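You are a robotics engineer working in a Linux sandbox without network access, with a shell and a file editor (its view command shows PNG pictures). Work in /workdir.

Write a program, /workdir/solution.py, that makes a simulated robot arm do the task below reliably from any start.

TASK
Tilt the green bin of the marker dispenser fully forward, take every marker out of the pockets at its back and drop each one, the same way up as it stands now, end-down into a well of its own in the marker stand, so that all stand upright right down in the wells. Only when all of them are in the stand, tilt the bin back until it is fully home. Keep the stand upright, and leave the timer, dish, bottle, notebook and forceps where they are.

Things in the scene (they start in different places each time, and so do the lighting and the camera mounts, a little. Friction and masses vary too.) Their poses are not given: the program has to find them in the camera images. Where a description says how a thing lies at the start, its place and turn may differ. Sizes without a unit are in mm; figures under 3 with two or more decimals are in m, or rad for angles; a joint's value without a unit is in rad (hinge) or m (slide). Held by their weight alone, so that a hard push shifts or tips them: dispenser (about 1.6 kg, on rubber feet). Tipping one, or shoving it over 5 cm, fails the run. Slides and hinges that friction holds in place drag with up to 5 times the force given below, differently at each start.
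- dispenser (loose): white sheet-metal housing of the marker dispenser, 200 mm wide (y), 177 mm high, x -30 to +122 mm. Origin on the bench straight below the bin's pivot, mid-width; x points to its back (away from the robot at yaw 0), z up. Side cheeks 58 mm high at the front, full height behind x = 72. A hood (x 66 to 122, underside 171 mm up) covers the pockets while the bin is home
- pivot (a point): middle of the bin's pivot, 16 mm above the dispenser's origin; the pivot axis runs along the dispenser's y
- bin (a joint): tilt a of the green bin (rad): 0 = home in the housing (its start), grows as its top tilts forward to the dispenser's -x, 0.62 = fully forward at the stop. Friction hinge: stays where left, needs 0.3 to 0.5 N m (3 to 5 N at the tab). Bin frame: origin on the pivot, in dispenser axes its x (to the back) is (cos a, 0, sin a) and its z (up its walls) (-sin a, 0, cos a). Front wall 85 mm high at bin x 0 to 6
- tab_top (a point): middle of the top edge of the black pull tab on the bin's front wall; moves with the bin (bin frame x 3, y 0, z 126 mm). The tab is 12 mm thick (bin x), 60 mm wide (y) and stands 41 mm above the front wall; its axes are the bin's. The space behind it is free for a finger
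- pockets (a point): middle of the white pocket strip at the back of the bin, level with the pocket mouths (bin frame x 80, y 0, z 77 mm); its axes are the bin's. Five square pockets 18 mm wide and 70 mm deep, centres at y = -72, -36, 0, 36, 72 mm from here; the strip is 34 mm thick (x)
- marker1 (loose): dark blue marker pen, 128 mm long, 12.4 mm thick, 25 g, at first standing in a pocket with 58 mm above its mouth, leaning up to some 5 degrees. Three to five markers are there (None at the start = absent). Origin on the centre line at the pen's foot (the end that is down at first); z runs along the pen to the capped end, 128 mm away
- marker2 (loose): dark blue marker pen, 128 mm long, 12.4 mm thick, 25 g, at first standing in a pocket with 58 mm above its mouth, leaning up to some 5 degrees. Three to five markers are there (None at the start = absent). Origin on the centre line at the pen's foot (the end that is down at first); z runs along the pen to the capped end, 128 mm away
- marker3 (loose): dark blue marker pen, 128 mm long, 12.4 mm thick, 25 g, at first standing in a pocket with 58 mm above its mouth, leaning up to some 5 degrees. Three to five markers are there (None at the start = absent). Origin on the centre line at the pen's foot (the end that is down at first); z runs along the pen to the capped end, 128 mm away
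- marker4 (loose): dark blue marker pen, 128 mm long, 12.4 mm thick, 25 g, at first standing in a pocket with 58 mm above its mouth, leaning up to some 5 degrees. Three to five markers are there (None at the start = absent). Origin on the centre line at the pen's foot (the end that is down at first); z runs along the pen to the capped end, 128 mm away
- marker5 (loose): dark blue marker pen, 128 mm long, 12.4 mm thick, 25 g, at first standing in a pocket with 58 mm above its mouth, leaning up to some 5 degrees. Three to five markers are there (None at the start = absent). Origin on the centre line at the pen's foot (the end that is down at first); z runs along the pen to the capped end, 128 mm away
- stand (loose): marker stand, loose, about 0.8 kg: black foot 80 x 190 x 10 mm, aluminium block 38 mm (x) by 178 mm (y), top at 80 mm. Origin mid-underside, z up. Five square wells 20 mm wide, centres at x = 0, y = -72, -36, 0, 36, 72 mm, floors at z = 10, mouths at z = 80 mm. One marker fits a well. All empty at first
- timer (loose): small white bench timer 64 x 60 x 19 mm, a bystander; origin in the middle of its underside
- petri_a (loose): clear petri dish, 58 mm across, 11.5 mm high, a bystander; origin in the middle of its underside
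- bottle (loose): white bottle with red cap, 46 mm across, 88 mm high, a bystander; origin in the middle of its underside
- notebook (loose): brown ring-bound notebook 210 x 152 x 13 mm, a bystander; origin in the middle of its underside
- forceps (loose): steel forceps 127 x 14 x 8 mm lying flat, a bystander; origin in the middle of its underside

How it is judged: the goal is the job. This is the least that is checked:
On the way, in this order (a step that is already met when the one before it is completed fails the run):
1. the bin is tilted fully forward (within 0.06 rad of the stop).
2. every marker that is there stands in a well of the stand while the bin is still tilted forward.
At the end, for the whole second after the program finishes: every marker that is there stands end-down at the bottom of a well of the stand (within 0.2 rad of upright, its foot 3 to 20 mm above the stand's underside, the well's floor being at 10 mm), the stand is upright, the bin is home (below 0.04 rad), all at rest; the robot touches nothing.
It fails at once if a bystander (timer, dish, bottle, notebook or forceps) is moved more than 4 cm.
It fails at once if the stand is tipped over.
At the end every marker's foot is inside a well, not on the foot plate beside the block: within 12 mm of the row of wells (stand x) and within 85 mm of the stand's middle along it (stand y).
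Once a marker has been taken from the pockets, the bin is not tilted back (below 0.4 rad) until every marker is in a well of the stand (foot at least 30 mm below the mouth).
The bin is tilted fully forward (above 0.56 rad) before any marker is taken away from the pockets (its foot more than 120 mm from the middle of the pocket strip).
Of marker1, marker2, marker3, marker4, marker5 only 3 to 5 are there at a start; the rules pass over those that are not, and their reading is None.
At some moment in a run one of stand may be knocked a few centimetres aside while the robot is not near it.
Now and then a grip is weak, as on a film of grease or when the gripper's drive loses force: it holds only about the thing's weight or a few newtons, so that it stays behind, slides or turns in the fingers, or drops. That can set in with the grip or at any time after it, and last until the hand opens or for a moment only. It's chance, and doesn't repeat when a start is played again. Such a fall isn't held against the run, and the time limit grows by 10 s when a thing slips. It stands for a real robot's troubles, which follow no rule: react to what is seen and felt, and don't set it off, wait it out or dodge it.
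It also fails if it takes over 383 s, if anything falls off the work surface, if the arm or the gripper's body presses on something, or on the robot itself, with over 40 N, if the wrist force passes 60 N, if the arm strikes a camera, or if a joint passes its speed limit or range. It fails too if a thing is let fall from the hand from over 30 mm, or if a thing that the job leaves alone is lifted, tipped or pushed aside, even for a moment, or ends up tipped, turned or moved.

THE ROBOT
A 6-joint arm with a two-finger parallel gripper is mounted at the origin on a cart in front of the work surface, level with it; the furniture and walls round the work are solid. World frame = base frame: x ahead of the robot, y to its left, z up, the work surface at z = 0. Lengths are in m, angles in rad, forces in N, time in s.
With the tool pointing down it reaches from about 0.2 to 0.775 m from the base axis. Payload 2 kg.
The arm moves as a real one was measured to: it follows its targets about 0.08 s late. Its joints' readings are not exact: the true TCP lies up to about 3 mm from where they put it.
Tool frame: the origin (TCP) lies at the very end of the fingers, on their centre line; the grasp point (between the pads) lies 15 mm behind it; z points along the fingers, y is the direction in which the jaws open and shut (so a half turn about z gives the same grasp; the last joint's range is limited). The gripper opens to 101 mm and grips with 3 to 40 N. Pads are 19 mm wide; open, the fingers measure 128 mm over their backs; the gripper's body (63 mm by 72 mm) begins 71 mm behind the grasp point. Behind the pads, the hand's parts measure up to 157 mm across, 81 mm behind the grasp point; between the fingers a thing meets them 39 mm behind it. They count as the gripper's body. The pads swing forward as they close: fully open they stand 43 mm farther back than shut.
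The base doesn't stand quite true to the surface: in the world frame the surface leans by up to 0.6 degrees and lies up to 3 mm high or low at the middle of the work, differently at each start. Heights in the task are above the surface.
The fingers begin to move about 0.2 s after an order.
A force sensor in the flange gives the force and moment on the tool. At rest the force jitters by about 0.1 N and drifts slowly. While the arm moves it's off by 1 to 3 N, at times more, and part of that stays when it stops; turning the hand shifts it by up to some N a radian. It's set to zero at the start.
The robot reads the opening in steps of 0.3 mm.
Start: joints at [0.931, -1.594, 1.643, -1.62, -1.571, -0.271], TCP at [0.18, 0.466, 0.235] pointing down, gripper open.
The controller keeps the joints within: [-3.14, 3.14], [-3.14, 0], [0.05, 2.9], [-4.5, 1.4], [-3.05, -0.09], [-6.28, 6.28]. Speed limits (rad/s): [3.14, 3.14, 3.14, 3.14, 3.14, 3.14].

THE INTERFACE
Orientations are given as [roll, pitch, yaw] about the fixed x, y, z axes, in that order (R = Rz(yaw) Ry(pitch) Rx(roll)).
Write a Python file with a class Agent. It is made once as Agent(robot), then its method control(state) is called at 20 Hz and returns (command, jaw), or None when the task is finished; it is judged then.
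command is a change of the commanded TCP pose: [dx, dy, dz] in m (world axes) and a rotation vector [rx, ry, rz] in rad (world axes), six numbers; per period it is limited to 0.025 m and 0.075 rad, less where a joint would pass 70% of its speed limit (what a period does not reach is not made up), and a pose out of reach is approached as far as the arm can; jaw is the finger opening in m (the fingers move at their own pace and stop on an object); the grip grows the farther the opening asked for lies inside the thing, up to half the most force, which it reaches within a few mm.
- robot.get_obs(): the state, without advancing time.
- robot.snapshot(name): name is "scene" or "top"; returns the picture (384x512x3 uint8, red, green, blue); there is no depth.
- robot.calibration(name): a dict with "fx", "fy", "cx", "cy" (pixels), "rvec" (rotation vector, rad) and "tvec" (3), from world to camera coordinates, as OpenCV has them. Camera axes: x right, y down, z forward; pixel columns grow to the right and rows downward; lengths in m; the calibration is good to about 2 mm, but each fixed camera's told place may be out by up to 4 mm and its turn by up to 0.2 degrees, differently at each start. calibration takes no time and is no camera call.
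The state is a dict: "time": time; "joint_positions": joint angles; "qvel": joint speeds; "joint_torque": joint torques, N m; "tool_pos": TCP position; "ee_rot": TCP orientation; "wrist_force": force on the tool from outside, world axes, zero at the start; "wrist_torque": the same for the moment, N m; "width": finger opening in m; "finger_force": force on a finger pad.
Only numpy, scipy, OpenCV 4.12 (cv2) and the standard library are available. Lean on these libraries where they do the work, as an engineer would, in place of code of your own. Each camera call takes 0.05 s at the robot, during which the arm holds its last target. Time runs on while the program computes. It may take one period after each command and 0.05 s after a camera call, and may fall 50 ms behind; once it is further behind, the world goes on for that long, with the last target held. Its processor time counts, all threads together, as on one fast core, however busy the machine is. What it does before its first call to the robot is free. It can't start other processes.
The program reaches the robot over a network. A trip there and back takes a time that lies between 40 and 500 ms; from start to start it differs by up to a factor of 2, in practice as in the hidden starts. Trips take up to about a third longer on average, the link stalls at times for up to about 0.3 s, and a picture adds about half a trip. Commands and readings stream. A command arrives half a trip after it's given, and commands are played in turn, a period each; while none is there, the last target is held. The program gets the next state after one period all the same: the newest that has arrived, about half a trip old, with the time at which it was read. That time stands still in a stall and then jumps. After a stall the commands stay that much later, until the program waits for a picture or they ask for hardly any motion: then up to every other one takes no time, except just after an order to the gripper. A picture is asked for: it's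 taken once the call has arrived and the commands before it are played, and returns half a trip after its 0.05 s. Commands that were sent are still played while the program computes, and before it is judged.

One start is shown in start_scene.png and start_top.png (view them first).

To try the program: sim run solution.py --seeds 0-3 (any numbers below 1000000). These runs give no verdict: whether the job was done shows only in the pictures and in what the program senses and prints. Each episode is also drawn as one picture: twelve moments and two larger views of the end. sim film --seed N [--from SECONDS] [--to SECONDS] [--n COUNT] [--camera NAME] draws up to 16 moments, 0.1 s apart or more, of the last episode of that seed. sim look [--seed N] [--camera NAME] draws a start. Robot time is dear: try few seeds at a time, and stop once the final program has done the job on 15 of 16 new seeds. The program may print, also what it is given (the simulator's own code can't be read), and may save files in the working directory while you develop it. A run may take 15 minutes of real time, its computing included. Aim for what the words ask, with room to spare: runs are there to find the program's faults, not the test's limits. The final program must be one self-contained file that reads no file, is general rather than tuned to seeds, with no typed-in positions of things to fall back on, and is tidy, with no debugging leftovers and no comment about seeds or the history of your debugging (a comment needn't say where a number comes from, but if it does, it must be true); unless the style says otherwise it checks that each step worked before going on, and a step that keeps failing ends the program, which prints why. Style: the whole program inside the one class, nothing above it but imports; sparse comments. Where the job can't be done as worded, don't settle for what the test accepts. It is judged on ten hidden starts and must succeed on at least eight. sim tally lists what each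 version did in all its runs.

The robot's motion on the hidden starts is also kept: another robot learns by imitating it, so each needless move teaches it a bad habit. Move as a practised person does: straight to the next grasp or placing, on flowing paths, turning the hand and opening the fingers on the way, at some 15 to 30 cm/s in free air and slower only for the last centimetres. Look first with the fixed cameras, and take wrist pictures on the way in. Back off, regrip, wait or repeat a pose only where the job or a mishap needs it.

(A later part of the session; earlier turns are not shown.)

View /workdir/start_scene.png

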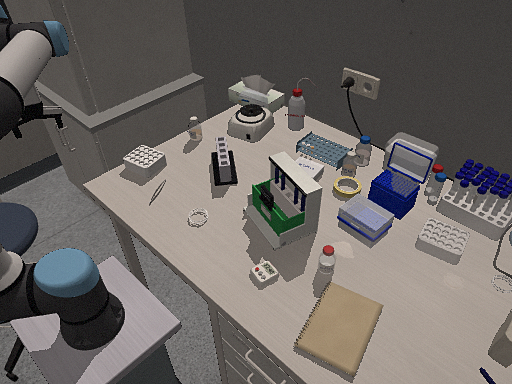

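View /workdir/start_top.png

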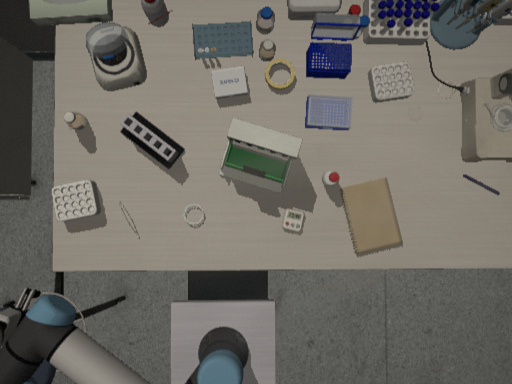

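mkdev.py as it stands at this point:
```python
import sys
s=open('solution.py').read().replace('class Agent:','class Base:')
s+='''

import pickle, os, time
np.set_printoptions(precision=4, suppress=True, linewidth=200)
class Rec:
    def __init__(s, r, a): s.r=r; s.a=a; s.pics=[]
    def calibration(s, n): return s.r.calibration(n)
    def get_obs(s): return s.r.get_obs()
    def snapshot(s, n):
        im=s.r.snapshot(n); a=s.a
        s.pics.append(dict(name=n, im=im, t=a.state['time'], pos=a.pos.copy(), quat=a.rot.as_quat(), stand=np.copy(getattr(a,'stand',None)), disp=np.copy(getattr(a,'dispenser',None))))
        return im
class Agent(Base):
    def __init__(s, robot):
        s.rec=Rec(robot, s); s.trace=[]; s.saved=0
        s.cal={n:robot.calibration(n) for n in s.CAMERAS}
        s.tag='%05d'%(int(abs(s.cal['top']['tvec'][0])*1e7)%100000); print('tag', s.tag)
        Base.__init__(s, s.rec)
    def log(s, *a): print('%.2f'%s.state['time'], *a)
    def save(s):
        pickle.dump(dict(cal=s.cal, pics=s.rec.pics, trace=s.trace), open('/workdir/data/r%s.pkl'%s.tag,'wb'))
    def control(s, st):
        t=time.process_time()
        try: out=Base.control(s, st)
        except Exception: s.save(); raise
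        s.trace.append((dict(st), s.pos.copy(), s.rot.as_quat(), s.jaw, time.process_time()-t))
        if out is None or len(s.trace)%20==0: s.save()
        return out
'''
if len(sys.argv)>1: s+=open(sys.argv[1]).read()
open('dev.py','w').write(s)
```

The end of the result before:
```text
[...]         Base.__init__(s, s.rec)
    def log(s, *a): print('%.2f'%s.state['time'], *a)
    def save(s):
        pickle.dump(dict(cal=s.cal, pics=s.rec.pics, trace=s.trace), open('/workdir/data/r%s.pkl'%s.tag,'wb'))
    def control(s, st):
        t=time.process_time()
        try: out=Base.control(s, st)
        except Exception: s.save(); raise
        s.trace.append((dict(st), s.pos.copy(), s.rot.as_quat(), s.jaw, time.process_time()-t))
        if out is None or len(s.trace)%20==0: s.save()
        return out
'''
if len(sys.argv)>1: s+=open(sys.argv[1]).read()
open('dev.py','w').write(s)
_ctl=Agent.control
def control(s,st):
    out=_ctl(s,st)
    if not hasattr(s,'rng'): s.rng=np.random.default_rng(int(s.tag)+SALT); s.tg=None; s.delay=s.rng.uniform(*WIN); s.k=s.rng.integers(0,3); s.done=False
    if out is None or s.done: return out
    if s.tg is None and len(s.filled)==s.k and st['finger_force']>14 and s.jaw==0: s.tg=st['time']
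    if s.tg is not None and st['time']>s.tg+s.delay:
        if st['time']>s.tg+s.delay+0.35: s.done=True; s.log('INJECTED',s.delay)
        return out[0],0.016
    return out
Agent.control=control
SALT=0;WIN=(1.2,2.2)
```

```bash
cd /workdir && sed -n 895,980p solution.py; cat hv.py; python3 hv.py 60519:6 48314:4
```

```bash
cd /workdir && python3 mkdev.py && sim run dev.py --seeds 13-16 > log13.txt 2>&1; grep -v " occ " log13.txt | cut -c1-200
```

```text
        """Look at everything; gives the pictures and the markers still in pockets."""
        views = yield from self.look()
        self.track_dispenser(views, self.dispenser[4])
        if not self.track_stand(views):
            raise RuntimeError("the stand is no longer recognised")
        self.filled = self.filled_wells(views)
        return views, self.pocket_markers(views)

    def open_bin(self):
        path = [self.at_tab(0, -0.08, -0.005, self.FAST)]
        for _ in range(3):
            away = yield from self.pull_bin(path)
            yield from self.move(away + [(self.bin_point([0.035, 0, 0.165], self.STOP), self.leaning(self.STOP), 0.2)])
            views = yield from self.look()
            self.track_dispenser(views, self.STOP)
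            if self.dispenser[4] > self.STOP - 0.025:
                self.dispenser[4] = min(self.dispenser[4], self.STOP + 0.005)
                return self.pocket_markers(views)
            path = []
        raise RuntimeError("the bin does not tilt fully forward")

    def close_bin(self, side):
        for _ in range(3):
            away = yield from self.push_bin(side)
            yield from self.move(away + [self.offset([0, 0, -0.11], self.FAST)])
            self.track_dispenser((yield from self.look()), 0)
            if self.dispenser[4] < 0.025:
                return
        raise RuntimeError("the bin does not go home")

    def job(self):
        parked = (self.pos, self.rot, self.FAST)
        views = self.pictures()
        self.clutter = {name: cv2.blur(0.5 * (p[0] < 0.5) + 2.0 * (p[2] > 0.2), (7, 7)) for name, p in views.items()}
        self.blue_at_start = cv2.dilate(np.uint8(views["top"][2] > 0.2), np.ones((3, 3), np.uint8)) > 0
        self.dispenser, self.first_quality = self.find_dispenser(views)
        if self.first_quality < 0.4 or not self.track_stand(views):
            raise RuntimeError("the dispenser and the stand were not both found")
        self.log("start", self.dispenser, self.first_quality)
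        self.first_place = self.dispenser[:2].copy()
        ends = np.linalg.norm(self.place(self.stand, [[0, -0.07, 0], [0, 0.07, 0]]), axis=1)
        self.well_order = range(5) if ends[0] < ends[1] else range(4, -1, -1)
        side = np.sign((self.stand[:3] - self.dispenser[:3]) @ self.frames(self.dispenser)[0][0][:, 1])

        pockets = yield from self.open_bin()
        total, mishaps, path = len(pockets), 0, []
        self.log(pockets)
        if total < 3:
            raise RuntimeError("fewer than three markers are seen in the pockets")
        while True:
            if pockets:
                y = pockets.pop(max(pockets, key=lambda i: side * i))
                if path:
                    path = self.over_hood(path, self.at_bin([0.07, y + side * 0.02, 0.21], self.FAST))
                done = yield from self.fetch_from_pocket(path, y, total - len(self.filled))
                path = self.rise()
                if done and pockets:
                    continue
            self.jaw = self.GAP
            path = self.over_hood(path, self.at_bin([0.03, side * 0.062, 0.185], self.FAST))
            yield from self.move(path, shut_from=len(path) - 0.7 if len(self.filled) == total else np.inf)
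            _, pockets = yield from self.take_stock()
            total, path = max(total, len(self.filled) + len(pockets)), []
            self.log("stock", self.filled, pockets)
            if len(self.filled) == total:
                break
            mishaps += 1
            if mishaps > 8:
                raise RuntimeError("too many markers slipped or were missed")
            if len(self.filled) + len(pockets) < total:
                yield from self.move([self.offset([0, 0, -0.08], self.FAST), parked])
                views, pockets = yield from self.take_stock()
                marker = len(self.filled) + len(pockets) < total and self.fallen_marker(views)
                grasp = marker and self.fallen_grasp(*marker, total - len(self.filled))
                if grasp:
                    yield from self.fetch_fallen(*grasp, total - len(self.filled))
                    path = self.rise()
                elif pockets or len(self.filled) == total:
                    path = [self.at_bin([0.07, 0, 0.24], self.FAST)]
                else:
                    raise RuntimeError("a fallen marker cannot be found or reached")
        yield from self.close_bin(side)

    def log(self, *a):
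        pass
from rp import *
rows=[]
for a in sys.argv[1:]:
    t,i=a.split(':');i=int(i);A,d=load(t);V=at(A,d,i);A.log=print;A.track_stand(V)
    o=A.fit_marker;res=[]
    A.fit_marker=lambda *k,**kw:(res.append(o(*k,**kw)),res[-1])[1]
    A.held_marker(V,(0,-A.UP));f,u,q=res[-1];row=[]
    for p in d['pics'][2*i:2*i+2]:
        n=p['name'];c=A.project(n,f,A.stand).round();S=8;h=40
        z=cv2.resize(cv2.getRectSubPix(p['im'],(2*h+1,2*h+1),tuple(map(float,c)))[...,::-1],None,fx=S,fy=S,interpolation=cv2.INTER_CUBIC);z=(255*(z/255.)**.6).astype(np.uint8)
        pts,part,*_=A.visible_edges(n,A.stand_model,A.stand)
        for q in A.project(n,np.vstack([f+np.outer(np.arange(0,.13,.016),u),A.place(A.stand,pts,part)]),A.stand):cv2.circle(z,tuple(((q-c+h+.5)*S).astype(int)),2,(0,0,255),-1)
        row.append(z)
    rows.append(np.hstack(row))
cv2.imwrite('z1.png',np.vstack(rows))
stand [ 0.569   0.3218 -0.0005  2.5056  0.      0.22    0.2423 -0.564  -0.227 ] 0.8441273326015367 1
bias [-0.0014  0.     -0.0003] 45
held [-0.0127 -0.0067  0.1234] [ 0.0216  0.0269 -0.9994] 0.9428571428571428 0.1440000000000001 0.5571296
stand [ 0.6242 -0.0636 -0.0014  2.4122  0.      0.6611 -0.2912 -0.0708 -0.0078] 0.9029927760577915 1
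bias [ 0.     -0.001   0.0007] 40
held [-0.0058  0.0015  0.089 ] [ 0.0699 -0.0288 -0.9971] 0.8142857142857143 0.10800000000000007 0.6090467
```

```text
seed 13: ran (46.1 s, 0.25 s of it while the program computed)
  peaks (forces smoothed over 0.04 s; joint_speed as a share of its limit): {'wrist_N': 27.53, 'joint_speed': 0.5}
  printed:
    tag 58242
    0.00 stand [ 0.6053 -0.0934 -0.0017  2.8975  0.      0.4278  0.0975 -0.5244  0.0603] 0.9673340358271865 3
    0.00 start [ 0.5573  0.1652 -0.0009 -0.3537  0.     -0.4675  0.4723 -1.0765 -0.2088] 0.886438809261301
    5.58 pull True [0.  0.  2.8 8.  9.1 8.  7.1 6.2 5.1 5.  5.1 5.  5.  5.1 5. ] -0.00649516979948249
    7.43 disp [ 0.5497  0.1694 -0.0009 -0.3572  0.6283 -0.4841  0.4936 -1.049  -0.2127] 0.9045346062052506
    7.43 {0: np.float64(-0.07243824017293143), 1: np.float64(-0.036350565745037755), 2: np.float64(-0.00023793108099297032)}
    8.88 grip 0.01136 [-4.2549  1.6941  0.6472]
    11.42 stand [ 0.6053 -0.0933 -0.0017  2.8975  0.      0.4408  0.1049 -0.5203  0.0678] 0.9652265542676501 1
    11.42 bias [0.0016 0.0027 0.0002] 30
    11.42 held [-0.0036  0.0006  0.0935] [-0.0078  0.0012 -1.    ] 0.9142857142857143 0.11400000000000007 0.5242833
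    13.44 insert False 0.04362884122575014 [0.  0.1 0.1 1.5 1.5 0.8 0.6 1.4 1.5 2.3 1.  1.5 1.1]
    13.97 unmoved 0.9424460431654677
    17.18 grip 0.01136 [-3.857   1.7421  0.3158]
    20.01 stand [ 0.6056 -0.093  -0.0019  2.8972  0.      0.578   0.1843 -0.4436  0.1622] 0.9378292939936775 1
    20.01 bias [0.0021 0.0025 0.0003] 32
    20.01 held [ 0.0008 -0.0012  0.0933] [-0.0093  0.011  -0.9999] 0.8714285714285714 0.11500000000000007 0.5395854
    22.22 insert False 0.039266479252488204 [ 0.   0.1  1.2  1.   1.   0.1  0.7  1.6  0.9  0.7  1.8  2.1 -0.6]
    22.67 unmoved 0.896551724137931
    26.31 grip 0.01136 [-3.9622  1.7467  0.4541]
    28.87 disp [ 0.5496  0.1693 -0.0009 -0.3566  0.6278 -0.4966  0.5076 -1.0282 -0.2156] 0.9070321811680572
    28.87 stand [ 0.605  -0.0936 -0.0014  2.8975  0.      0.3465  0.0139 -0.512   0.0382] 0.916754478398314 1
    28.87 stock [2, 3] {2: np.float64(9.959026283565777e-05)}
    30.32 grip 0.01136 [-3.6513  1.4838  0.0194]
    33.65 stand [ 0.6052 -0.0935 -0.0014  2.8982  0.      0.3767  0.0573 -0.5065  0.0555] 0.9169329073482428 1
    33.65 bias [0.0021 0.0022 0.0001] 39
    33.65 held [-0.0001 -0.0009  0.0936] [ 0.0019  0.0059 -1.    ] 0.9 0.11400000000000007 0.5316906
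    35.59 insert False 0.04754002855867363 [ 0.   0.7 -0.2  0.4 -0.9 -0.7 -0.6 -0.1 -0.5  0.1  0.3 -0.3  0.3]
    35.98 unmoved 0.8752997601918465
    39.16 disp [ 0.5496  0.1693 -0.0009 -0.3562  0.6285 -0.5091  0.5191 -1.0096 -0.2149] 0.9202380952380952
    39.16 stand [ 0.6051 -0.0936 -0.0013  2.8985  0.      0.3149  0.0385 -0.5202  0.0568] 0.898840885142255 1
    39.16 stock [2, 3, 4] {}
    40.82 touch -0.003162420113995937
    43.08 push -0.03183426959490454 [ 9.7 10.2  9.9 10.7  9.8  9.9  9.4  9.4  8.5  7.6  8.2  7.9  8.   8.3  8. ]
    44.70 disp [ 0.5528  0.1664 -0.0009 -0.3385  0.0098 -0.5037  0.5045 -1.0289 -0.203 ] 0.8778718258766627
seed 14: ran (54.51 s, 0.39 s of it while the program computed)
  peaks (forces smoothed over 0.04 s; joint_speed as a share of its limit): {'wrist_N': 23.44, 'joint_speed': 0.51}
  printed:
    tag 64612
    0.00 stand [ 0.6001 -0.0919 -0.001   0.2781  0.      0.3348  0.4878  0.3417 -0.3517] 0.8898128898128899 3
    0.00 start [ 0.5881  0.1605 -0.0026 -0.1775  0.     -0.5653 -0.0023  0.2766 -1.1663] 0.887402452619844
    4.70 pull True [0.  0.  0.  0.  0.  2.9 8.7 7.9 7.2 6.5 5.9 5.4 5.2 5.2 5.1] 0.0018618814187456895
    6.18 disp [ 0.5867  0.1609 -0.0026 -0.1784  0.6294 -0.5699  0.006   0.2854 -1.1714] 0.9077090119435396
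    6.18 {0: np.float64(-0.07260175635487001), 1: np.float64(-0.03634006962635256), 2: np.float64(-0.00022470296252878366), 3: np.float64(0.035872000922062545), 4: np.float64(0.07149029408836076)}
    7.58 grip 0.01136 [-0.7102  0.4981  1.2813]
    10.12 stand [ 0.6    -0.092  -0.001   0.2784  0.      0.3192  0.437   0.3692 -0.4016] 0.9106029106029107 1
    10.12 bias [ 0.0001  0.0056 -0.0003] 48
    10.12 held [-0.0044  0.0003  0.0955] [ 0.0014  0.006  -1.    ] 0.9571428571428572 0.11600000000000008 0.5776842
    12.18 insert False 0.05882190790347157 [ 0.   0.4  0.7  0.6 -1.2 -0.1 -0.1 -0.2  0.1 -0.  -0.4 -0.5  0.4 -0.9]
    12.41 unmoved 0.3938730853391685
    15.51 grip 0.01136 [-1.702   0.49    1.9706]
    18.46 stand [ 0.6005 -0.0919 -0.0009  0.2804  0.      0.3351  0.6092  0.3145 -0.3287] 0.7579281183932347 1
    18.46 bias [ 0.0014  0.0051 -0.0014] 34
    18.46 held [ 0.0011 -0.0002  0.0938] [-0.0076  0.0138 -0.9999] 0.8 0.11700000000000008 0.43688634
    20.31 insert False 0.05432388394593601 [ 0.  -0.4 -0.2  0.  -0.6 -0.8 -0.1 -0.5 -0.2  1.6  0.1  0.8  0.1 -1. ]
    20.78 unmoved 0.42290748898678415
    23.85 grip 0.011644000000000002 [-3.3122  0.45    5.6491]
    26.34 stand [ 0.6145 -0.1442 -0.0008  0.28    0.      0.2604  0.4097  0.3413 -0.4051] 0.8430962343096234 4
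    26.34 bias [ 0.0005  0.0057 -0.0005] 44
    26.34 held [ 0.0004 -0.0004  0.0968] [ 0.0001  0.0113 -0.9999] 0.9142857142857143 0.11700000000000008 0.5104844
    28.68 insert False 0.055977282231953654 [ 0.  -0.1  0.1  0.9 -0.1 -0.3  0.2  0.1  0.2  1.3  0.6  0.1 -0.3]
    28.93 unmoved 0.532608695652174
    32.17 grip 0.01136 [-1.558   0.2341  2.6563]
    34.92 stand [ 0.6143 -0.1443 -0.0005  0.28    0.      0.228   0.3234  0.3398 -0.4056] 0.8378661087866108 1
    34.92 bias [-0.0001  0.0056  0.0002] 45
    34.92 held [ 0.0004 -0.0001  0.095 ] [ 0.001   0.0049 -1.    ] 0.9428571428571428 0.11500000000000007 0.5093275
    36.98 insert False 0.05408546222175942 [ 0.  -1.9 -0.8 -1.5 -2.  -1.7 -1.5 -1.5 -1.1 -0.2 -2.  -1.6 -1.8]
    37.27 unmoved 0.6236323851203501
    40.52 grip 0.01136 [-0.3326  0.2224  1.5827]
    43.27 stand [ 0.6144 -0.1442 -0.0005  0.2797  0.      0.264   0.3576  0.339  -0.3713] 0.8263598326359832 1
    43.27 bias [-0.0005  0.0054  0.0004] 44
    43.27 held [0.0009 0.0002 0.0936] [-0.0031  0.0002 -1.    ] 0.9428571428571428 0.11500000000000007 0.50481296
    45.42 insert False 0.05395833475171935 [ 0.   0.5  1.8 -0.1  0.2 -0.7  0.2  0.1  0.   1.7  1.9 -0.2  0.4]
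    45.72 unmoved 0.6956521739130435
    48.08 disp [ 0.5868  0.1608 -0.0026 -0.1776  0.6316 -0.5716  0.0072  0.286  -1.1715] 0.9148471615720524
    48.08 stand [ 0.6144 -0.1442 -0.0004  0.2785  0.      0.2601  0.3567  0.3437 -0.3497] 0.8169456066945606 1
    48.08 stock [0, 1, 2, 3, 4] {}
    49.58 touch -0.0019764101368689485
    51.82 push -0.02017072144156007 [8.  8.6 9.1 8.6 8.7 7.9 8.5 8.1 7.9 7.8 7.1 7.7 7.9 7.3 8.1]
    53.15 disp [ 0.5901  0.1596 -0.0026 -0.1624  0.0098 -0.5736  0.0069  0.2874 -1.1726] 0.9228915662650602
seed 15: ran (39.03 s, 0.26 s of it while the program computed)
  peaks (forces smoothed over 0.04 s; joint_speed as a share of its limit): {'wrist_N': 22.85, 'joint_speed': 0.57}
  printed:
    tag 15900
    0.00 stand [ 0.5434  0.2457 -0.0015  2.206   0.     -0.6009  0.8054  0.4994 -0.1673] 0.8672936259143156 3
    0.00 start [ 0.5665 -0.0105 -0.0024  0.1014  0.     -0.7812  0.1867  0.8129 -0.1554] 0.7256637168141593
    5.44 pull True [0.  0.  0.  0.  0.  6.3 7.1 6.2 5.5 4.9 4.4 4.3 4.2 4.1 4.1] -0.001475299508874283
    7.17 disp [ 0.5649 -0.0109 -0.0023  0.1017  0.6266 -0.7864  0.1989  0.8256 -0.1637] 0.7231947483588621
    7.17 {0: np.float64(-0.07288922742165566), 1: np.float64(-0.03689415610069309), 3: np.float64(0.03563293509020565)}
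    8.46 grip 0.01136 [-5.3623 -0.1313  3.9549]
    11.27 stand [ 0.5434  0.2458 -0.0016  2.2062  0.     -0.5849  0.8285  0.4992 -0.1701] 0.8672936259143156 1
    11.27 bias [0.0011 0.0016 0.0004] 43
    11.27 held [-0.001  -0.0015  0.0952] [-0.0012  0.0111 -0.9999] 0.9285714285714286 0.11400000000000007 0.4664862
    13.15 insert False 0.05546122251874251 [ 0.   0.1 -0.4 -1.7 -1.7 -0.9 -1.  -0.3 -1.  -0.9 -1.6 -1.6 -0.6]
    13.46 unmoved 0.8015075376884422
    16.59 grip 0.01136 [-6.6328 -0.9578  4.5362]
    19.31 stand [ 0.5434  0.2458 -0.0015  2.2064  0.     -0.5803  0.8103  0.5107 -0.1559] 0.8422152560083594 1
    19.31 bias [0.0015 0.0018 0.0011] 45
    19.31 held [-0.0096 -0.0007  0.0981] [ 0.092   0.0073 -0.9957] 0.9142857142857143 0.11700000000000008 0.447334
    21.22 insert False 0.05839957852141628 [ 0.   1.2  0.3  0.5 -0.6 -1.1 -0.2 -0.   0.5  0.1  0.7  0.2 -0.5 -0.3]
    21.47 unmoved 0.8870523415977961
    24.57 grip 0.01136 [-5.9755 -0.045   3.8259]
    27.38 stand [ 0.5433  0.2458 -0.0013  2.2062  0.     -0.5939  0.7649  0.5019 -0.1482] 0.8181818181818182 1
    27.38 bias [0.0011 0.0017 0.0012] 44
    27.38 held [ 0.0016 -0.0009  0.0966] [-0.0046  0.0075 -1.    ] 0.9285714285714286 0.11500000000000007 0.46291566
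    29.28 insert False 0.049413077369890854 [ 0.  -0.1 -1.4 -0.6 -0.7 -1.5 -0.7 -0.3 -0.1 -0.2 -0.2 -0.1  0.5 -0.6]
    29.64 unmoved 0.9053627760252366
    32.30 disp [ 0.5646 -0.011  -0.0023  0.1026  0.6242 -0.7916  0.2143  0.8411 -0.1777] 0.7378238341968912
    32.30 stand [ 0.5431  0.2461 -0.0013  2.2059  0.     -0.5041  0.6734  0.4754 -0.0493] 0.861904761904762 1
    32.30 stock [2, 3, 4] {}
    33.83 touch -0.0018364057077187785
    36.09 push -0.02454538398168915 [8.4 8.1 8.6 8.  8.9 8.1 6.3 7.4 7.4 7.3 7.3 7.1 6.8 7.  7.5]
    37.67 disp [ 0.5679 -0.0103 -0.0023  0.0941  0.0099 -0.7987  0.2242  0.8552 -0.1849] 0.7274749721913237
seed 16: ran (40.47 s, 0.23 s of it while the program computed)
  peaks (forces smoothed over 0.04 s; joint_speed as a share of its limit): {'wrist_N': 28.75, 'joint_speed': 0.38}
  printed:
    tag 90488
    0.00 stand [ 0.4973 -0.1488  0.0002  1.7159  0.      1.4019  1.1688 -0.1172 -0.942 ] 0.8552894211576846 3
    0.00 start [ 0.5257  0.1871 -0.0017  0.0339  0.      0.4291  0.5686  0.2272 -1.518 ] 0.8093126385809313
    4.79 pull True [0.  0.  0.  0.  0.  4.2 9.6 8.5 7.4 6.6 5.9 5.4 5.3 5.3 5.2] 0.0005684979916929791
    6.41 disp [ 0.524   0.187  -0.0017  0.0344  0.6366  0.4259  0.5762  0.2332 -1.521 ] 0.7827027027027027
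    6.41 {0: np.float64(-0.07259019805824872), 3: np.float64(0.0356515952897017), 4: np.float64(0.07084398617296112)}
    7.82 grip 0.01136 [-2.7574 -0.244   4.6285]
    10.86 stand [ 0.4973 -0.1488  0.0002  1.716   0.      1.4092  1.1803 -0.1223 -0.9407] 0.8682634730538922 1
    10.86 bias [ 0.0015  0.0015 -0.0005] 40
    10.86 held [-0.0002 -0.0009  0.0945] [ 0.0046  0.0051 -1.    ] 0.9714285714285714 0.11300000000000007 0.64728856
    12.81 insert False 0.05401084811687036 [0.  2.1 2.3 1.5 1.4 2.  2.2 2.5 2.8 2.9 2.6 2.  1.3]
    13.15 unmoved 0.7468982630272953
    16.56 grip 0.011644000000000002 [-1.8835 -0.1178  5.5197]
    19.50 stand [ 0.4971 -0.1489  0.0004  1.7158  0.      1.3687  1.1312 -0.1146 -0.9595] 0.845309381237525 1
    19.50 bias [ 0.0018  0.0011 -0.0015] 34
    19.50 held [ 0.0008 -0.0001  0.0939] [ 0.0067  0.0013 -1.    ] 0.9857142857142858 0.11200000000000007 0.65
    21.44 insert False 0.05513873347157308 [ 0.  -1.5  1.3  0.9  0.2  0.2  0.9  0.3  0.3  0.3  0.   0.7  0.4 -0.5]
    21.77 unmoved 0.7329974811083123
    25.22 grip 0.01136 [-1.2968  0.1959  4.7216]
    28.13 stand [ 0.497  -0.149   0.0005  1.7156  0.      1.3571  1.0969 -0.0958 -0.9713] 0.8383233532934131 1
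    28.13 bias [ 0.002   0.0009 -0.0015] 38
    28.13 held [-0.0079 -0.0005  0.0947] [ 0.0852  0.008  -0.9963] 0.9285714285714286 0.11300000000000007 0.65
    30.09 insert False 0.054730652702797075 [ 0.   0.2  0.2  0.7  0.8 -0.4  0.7  0.9  0.3  0.8  0.6  0.5  1.2]
    30.38 unmoved 0.7239709443099274
    33.42 disp [ 0.5243  0.1869 -0.0017  0.0348  0.6414  0.4246  0.5717  0.2275 -1.5116] 0.7857142857142857
    33.42 stand [ 0.4969 -0.1489  0.0005  1.7154  0.      1.3619  1.0752 -0.0946 -0.9723] 0.8243512974051896 1
    33.42 stock [2, 3, 4] {}
    35.18 touch -0.0004941230792970779
    37.54 push -0.020069666638862782 [8.1 7.5 8.2 7.5 8.  7.5 7.9 7.8 8.3 7.2 7.9 8.1 7.6 7.6 7.1]
    39.09 disp [ 0.5274  0.1863 -0.0017  0.0469  0.0147  0.4236  0.5806  0.2351 -1.5193] 0.8164481525625745
seed 13 drawn, picture: /workdir/pics/film_31_13.png
seed 14 drawn, picture: /workdir/pics/film_31_14.png
seed 15 drawn, picture: /workdir/pics/film_31_15.png
seed 16 drawn, picture: /workdir/pics/film_31_16.png
4 run
```

View /workdir/pics/film_31_14.png

View /workdir/z1.png

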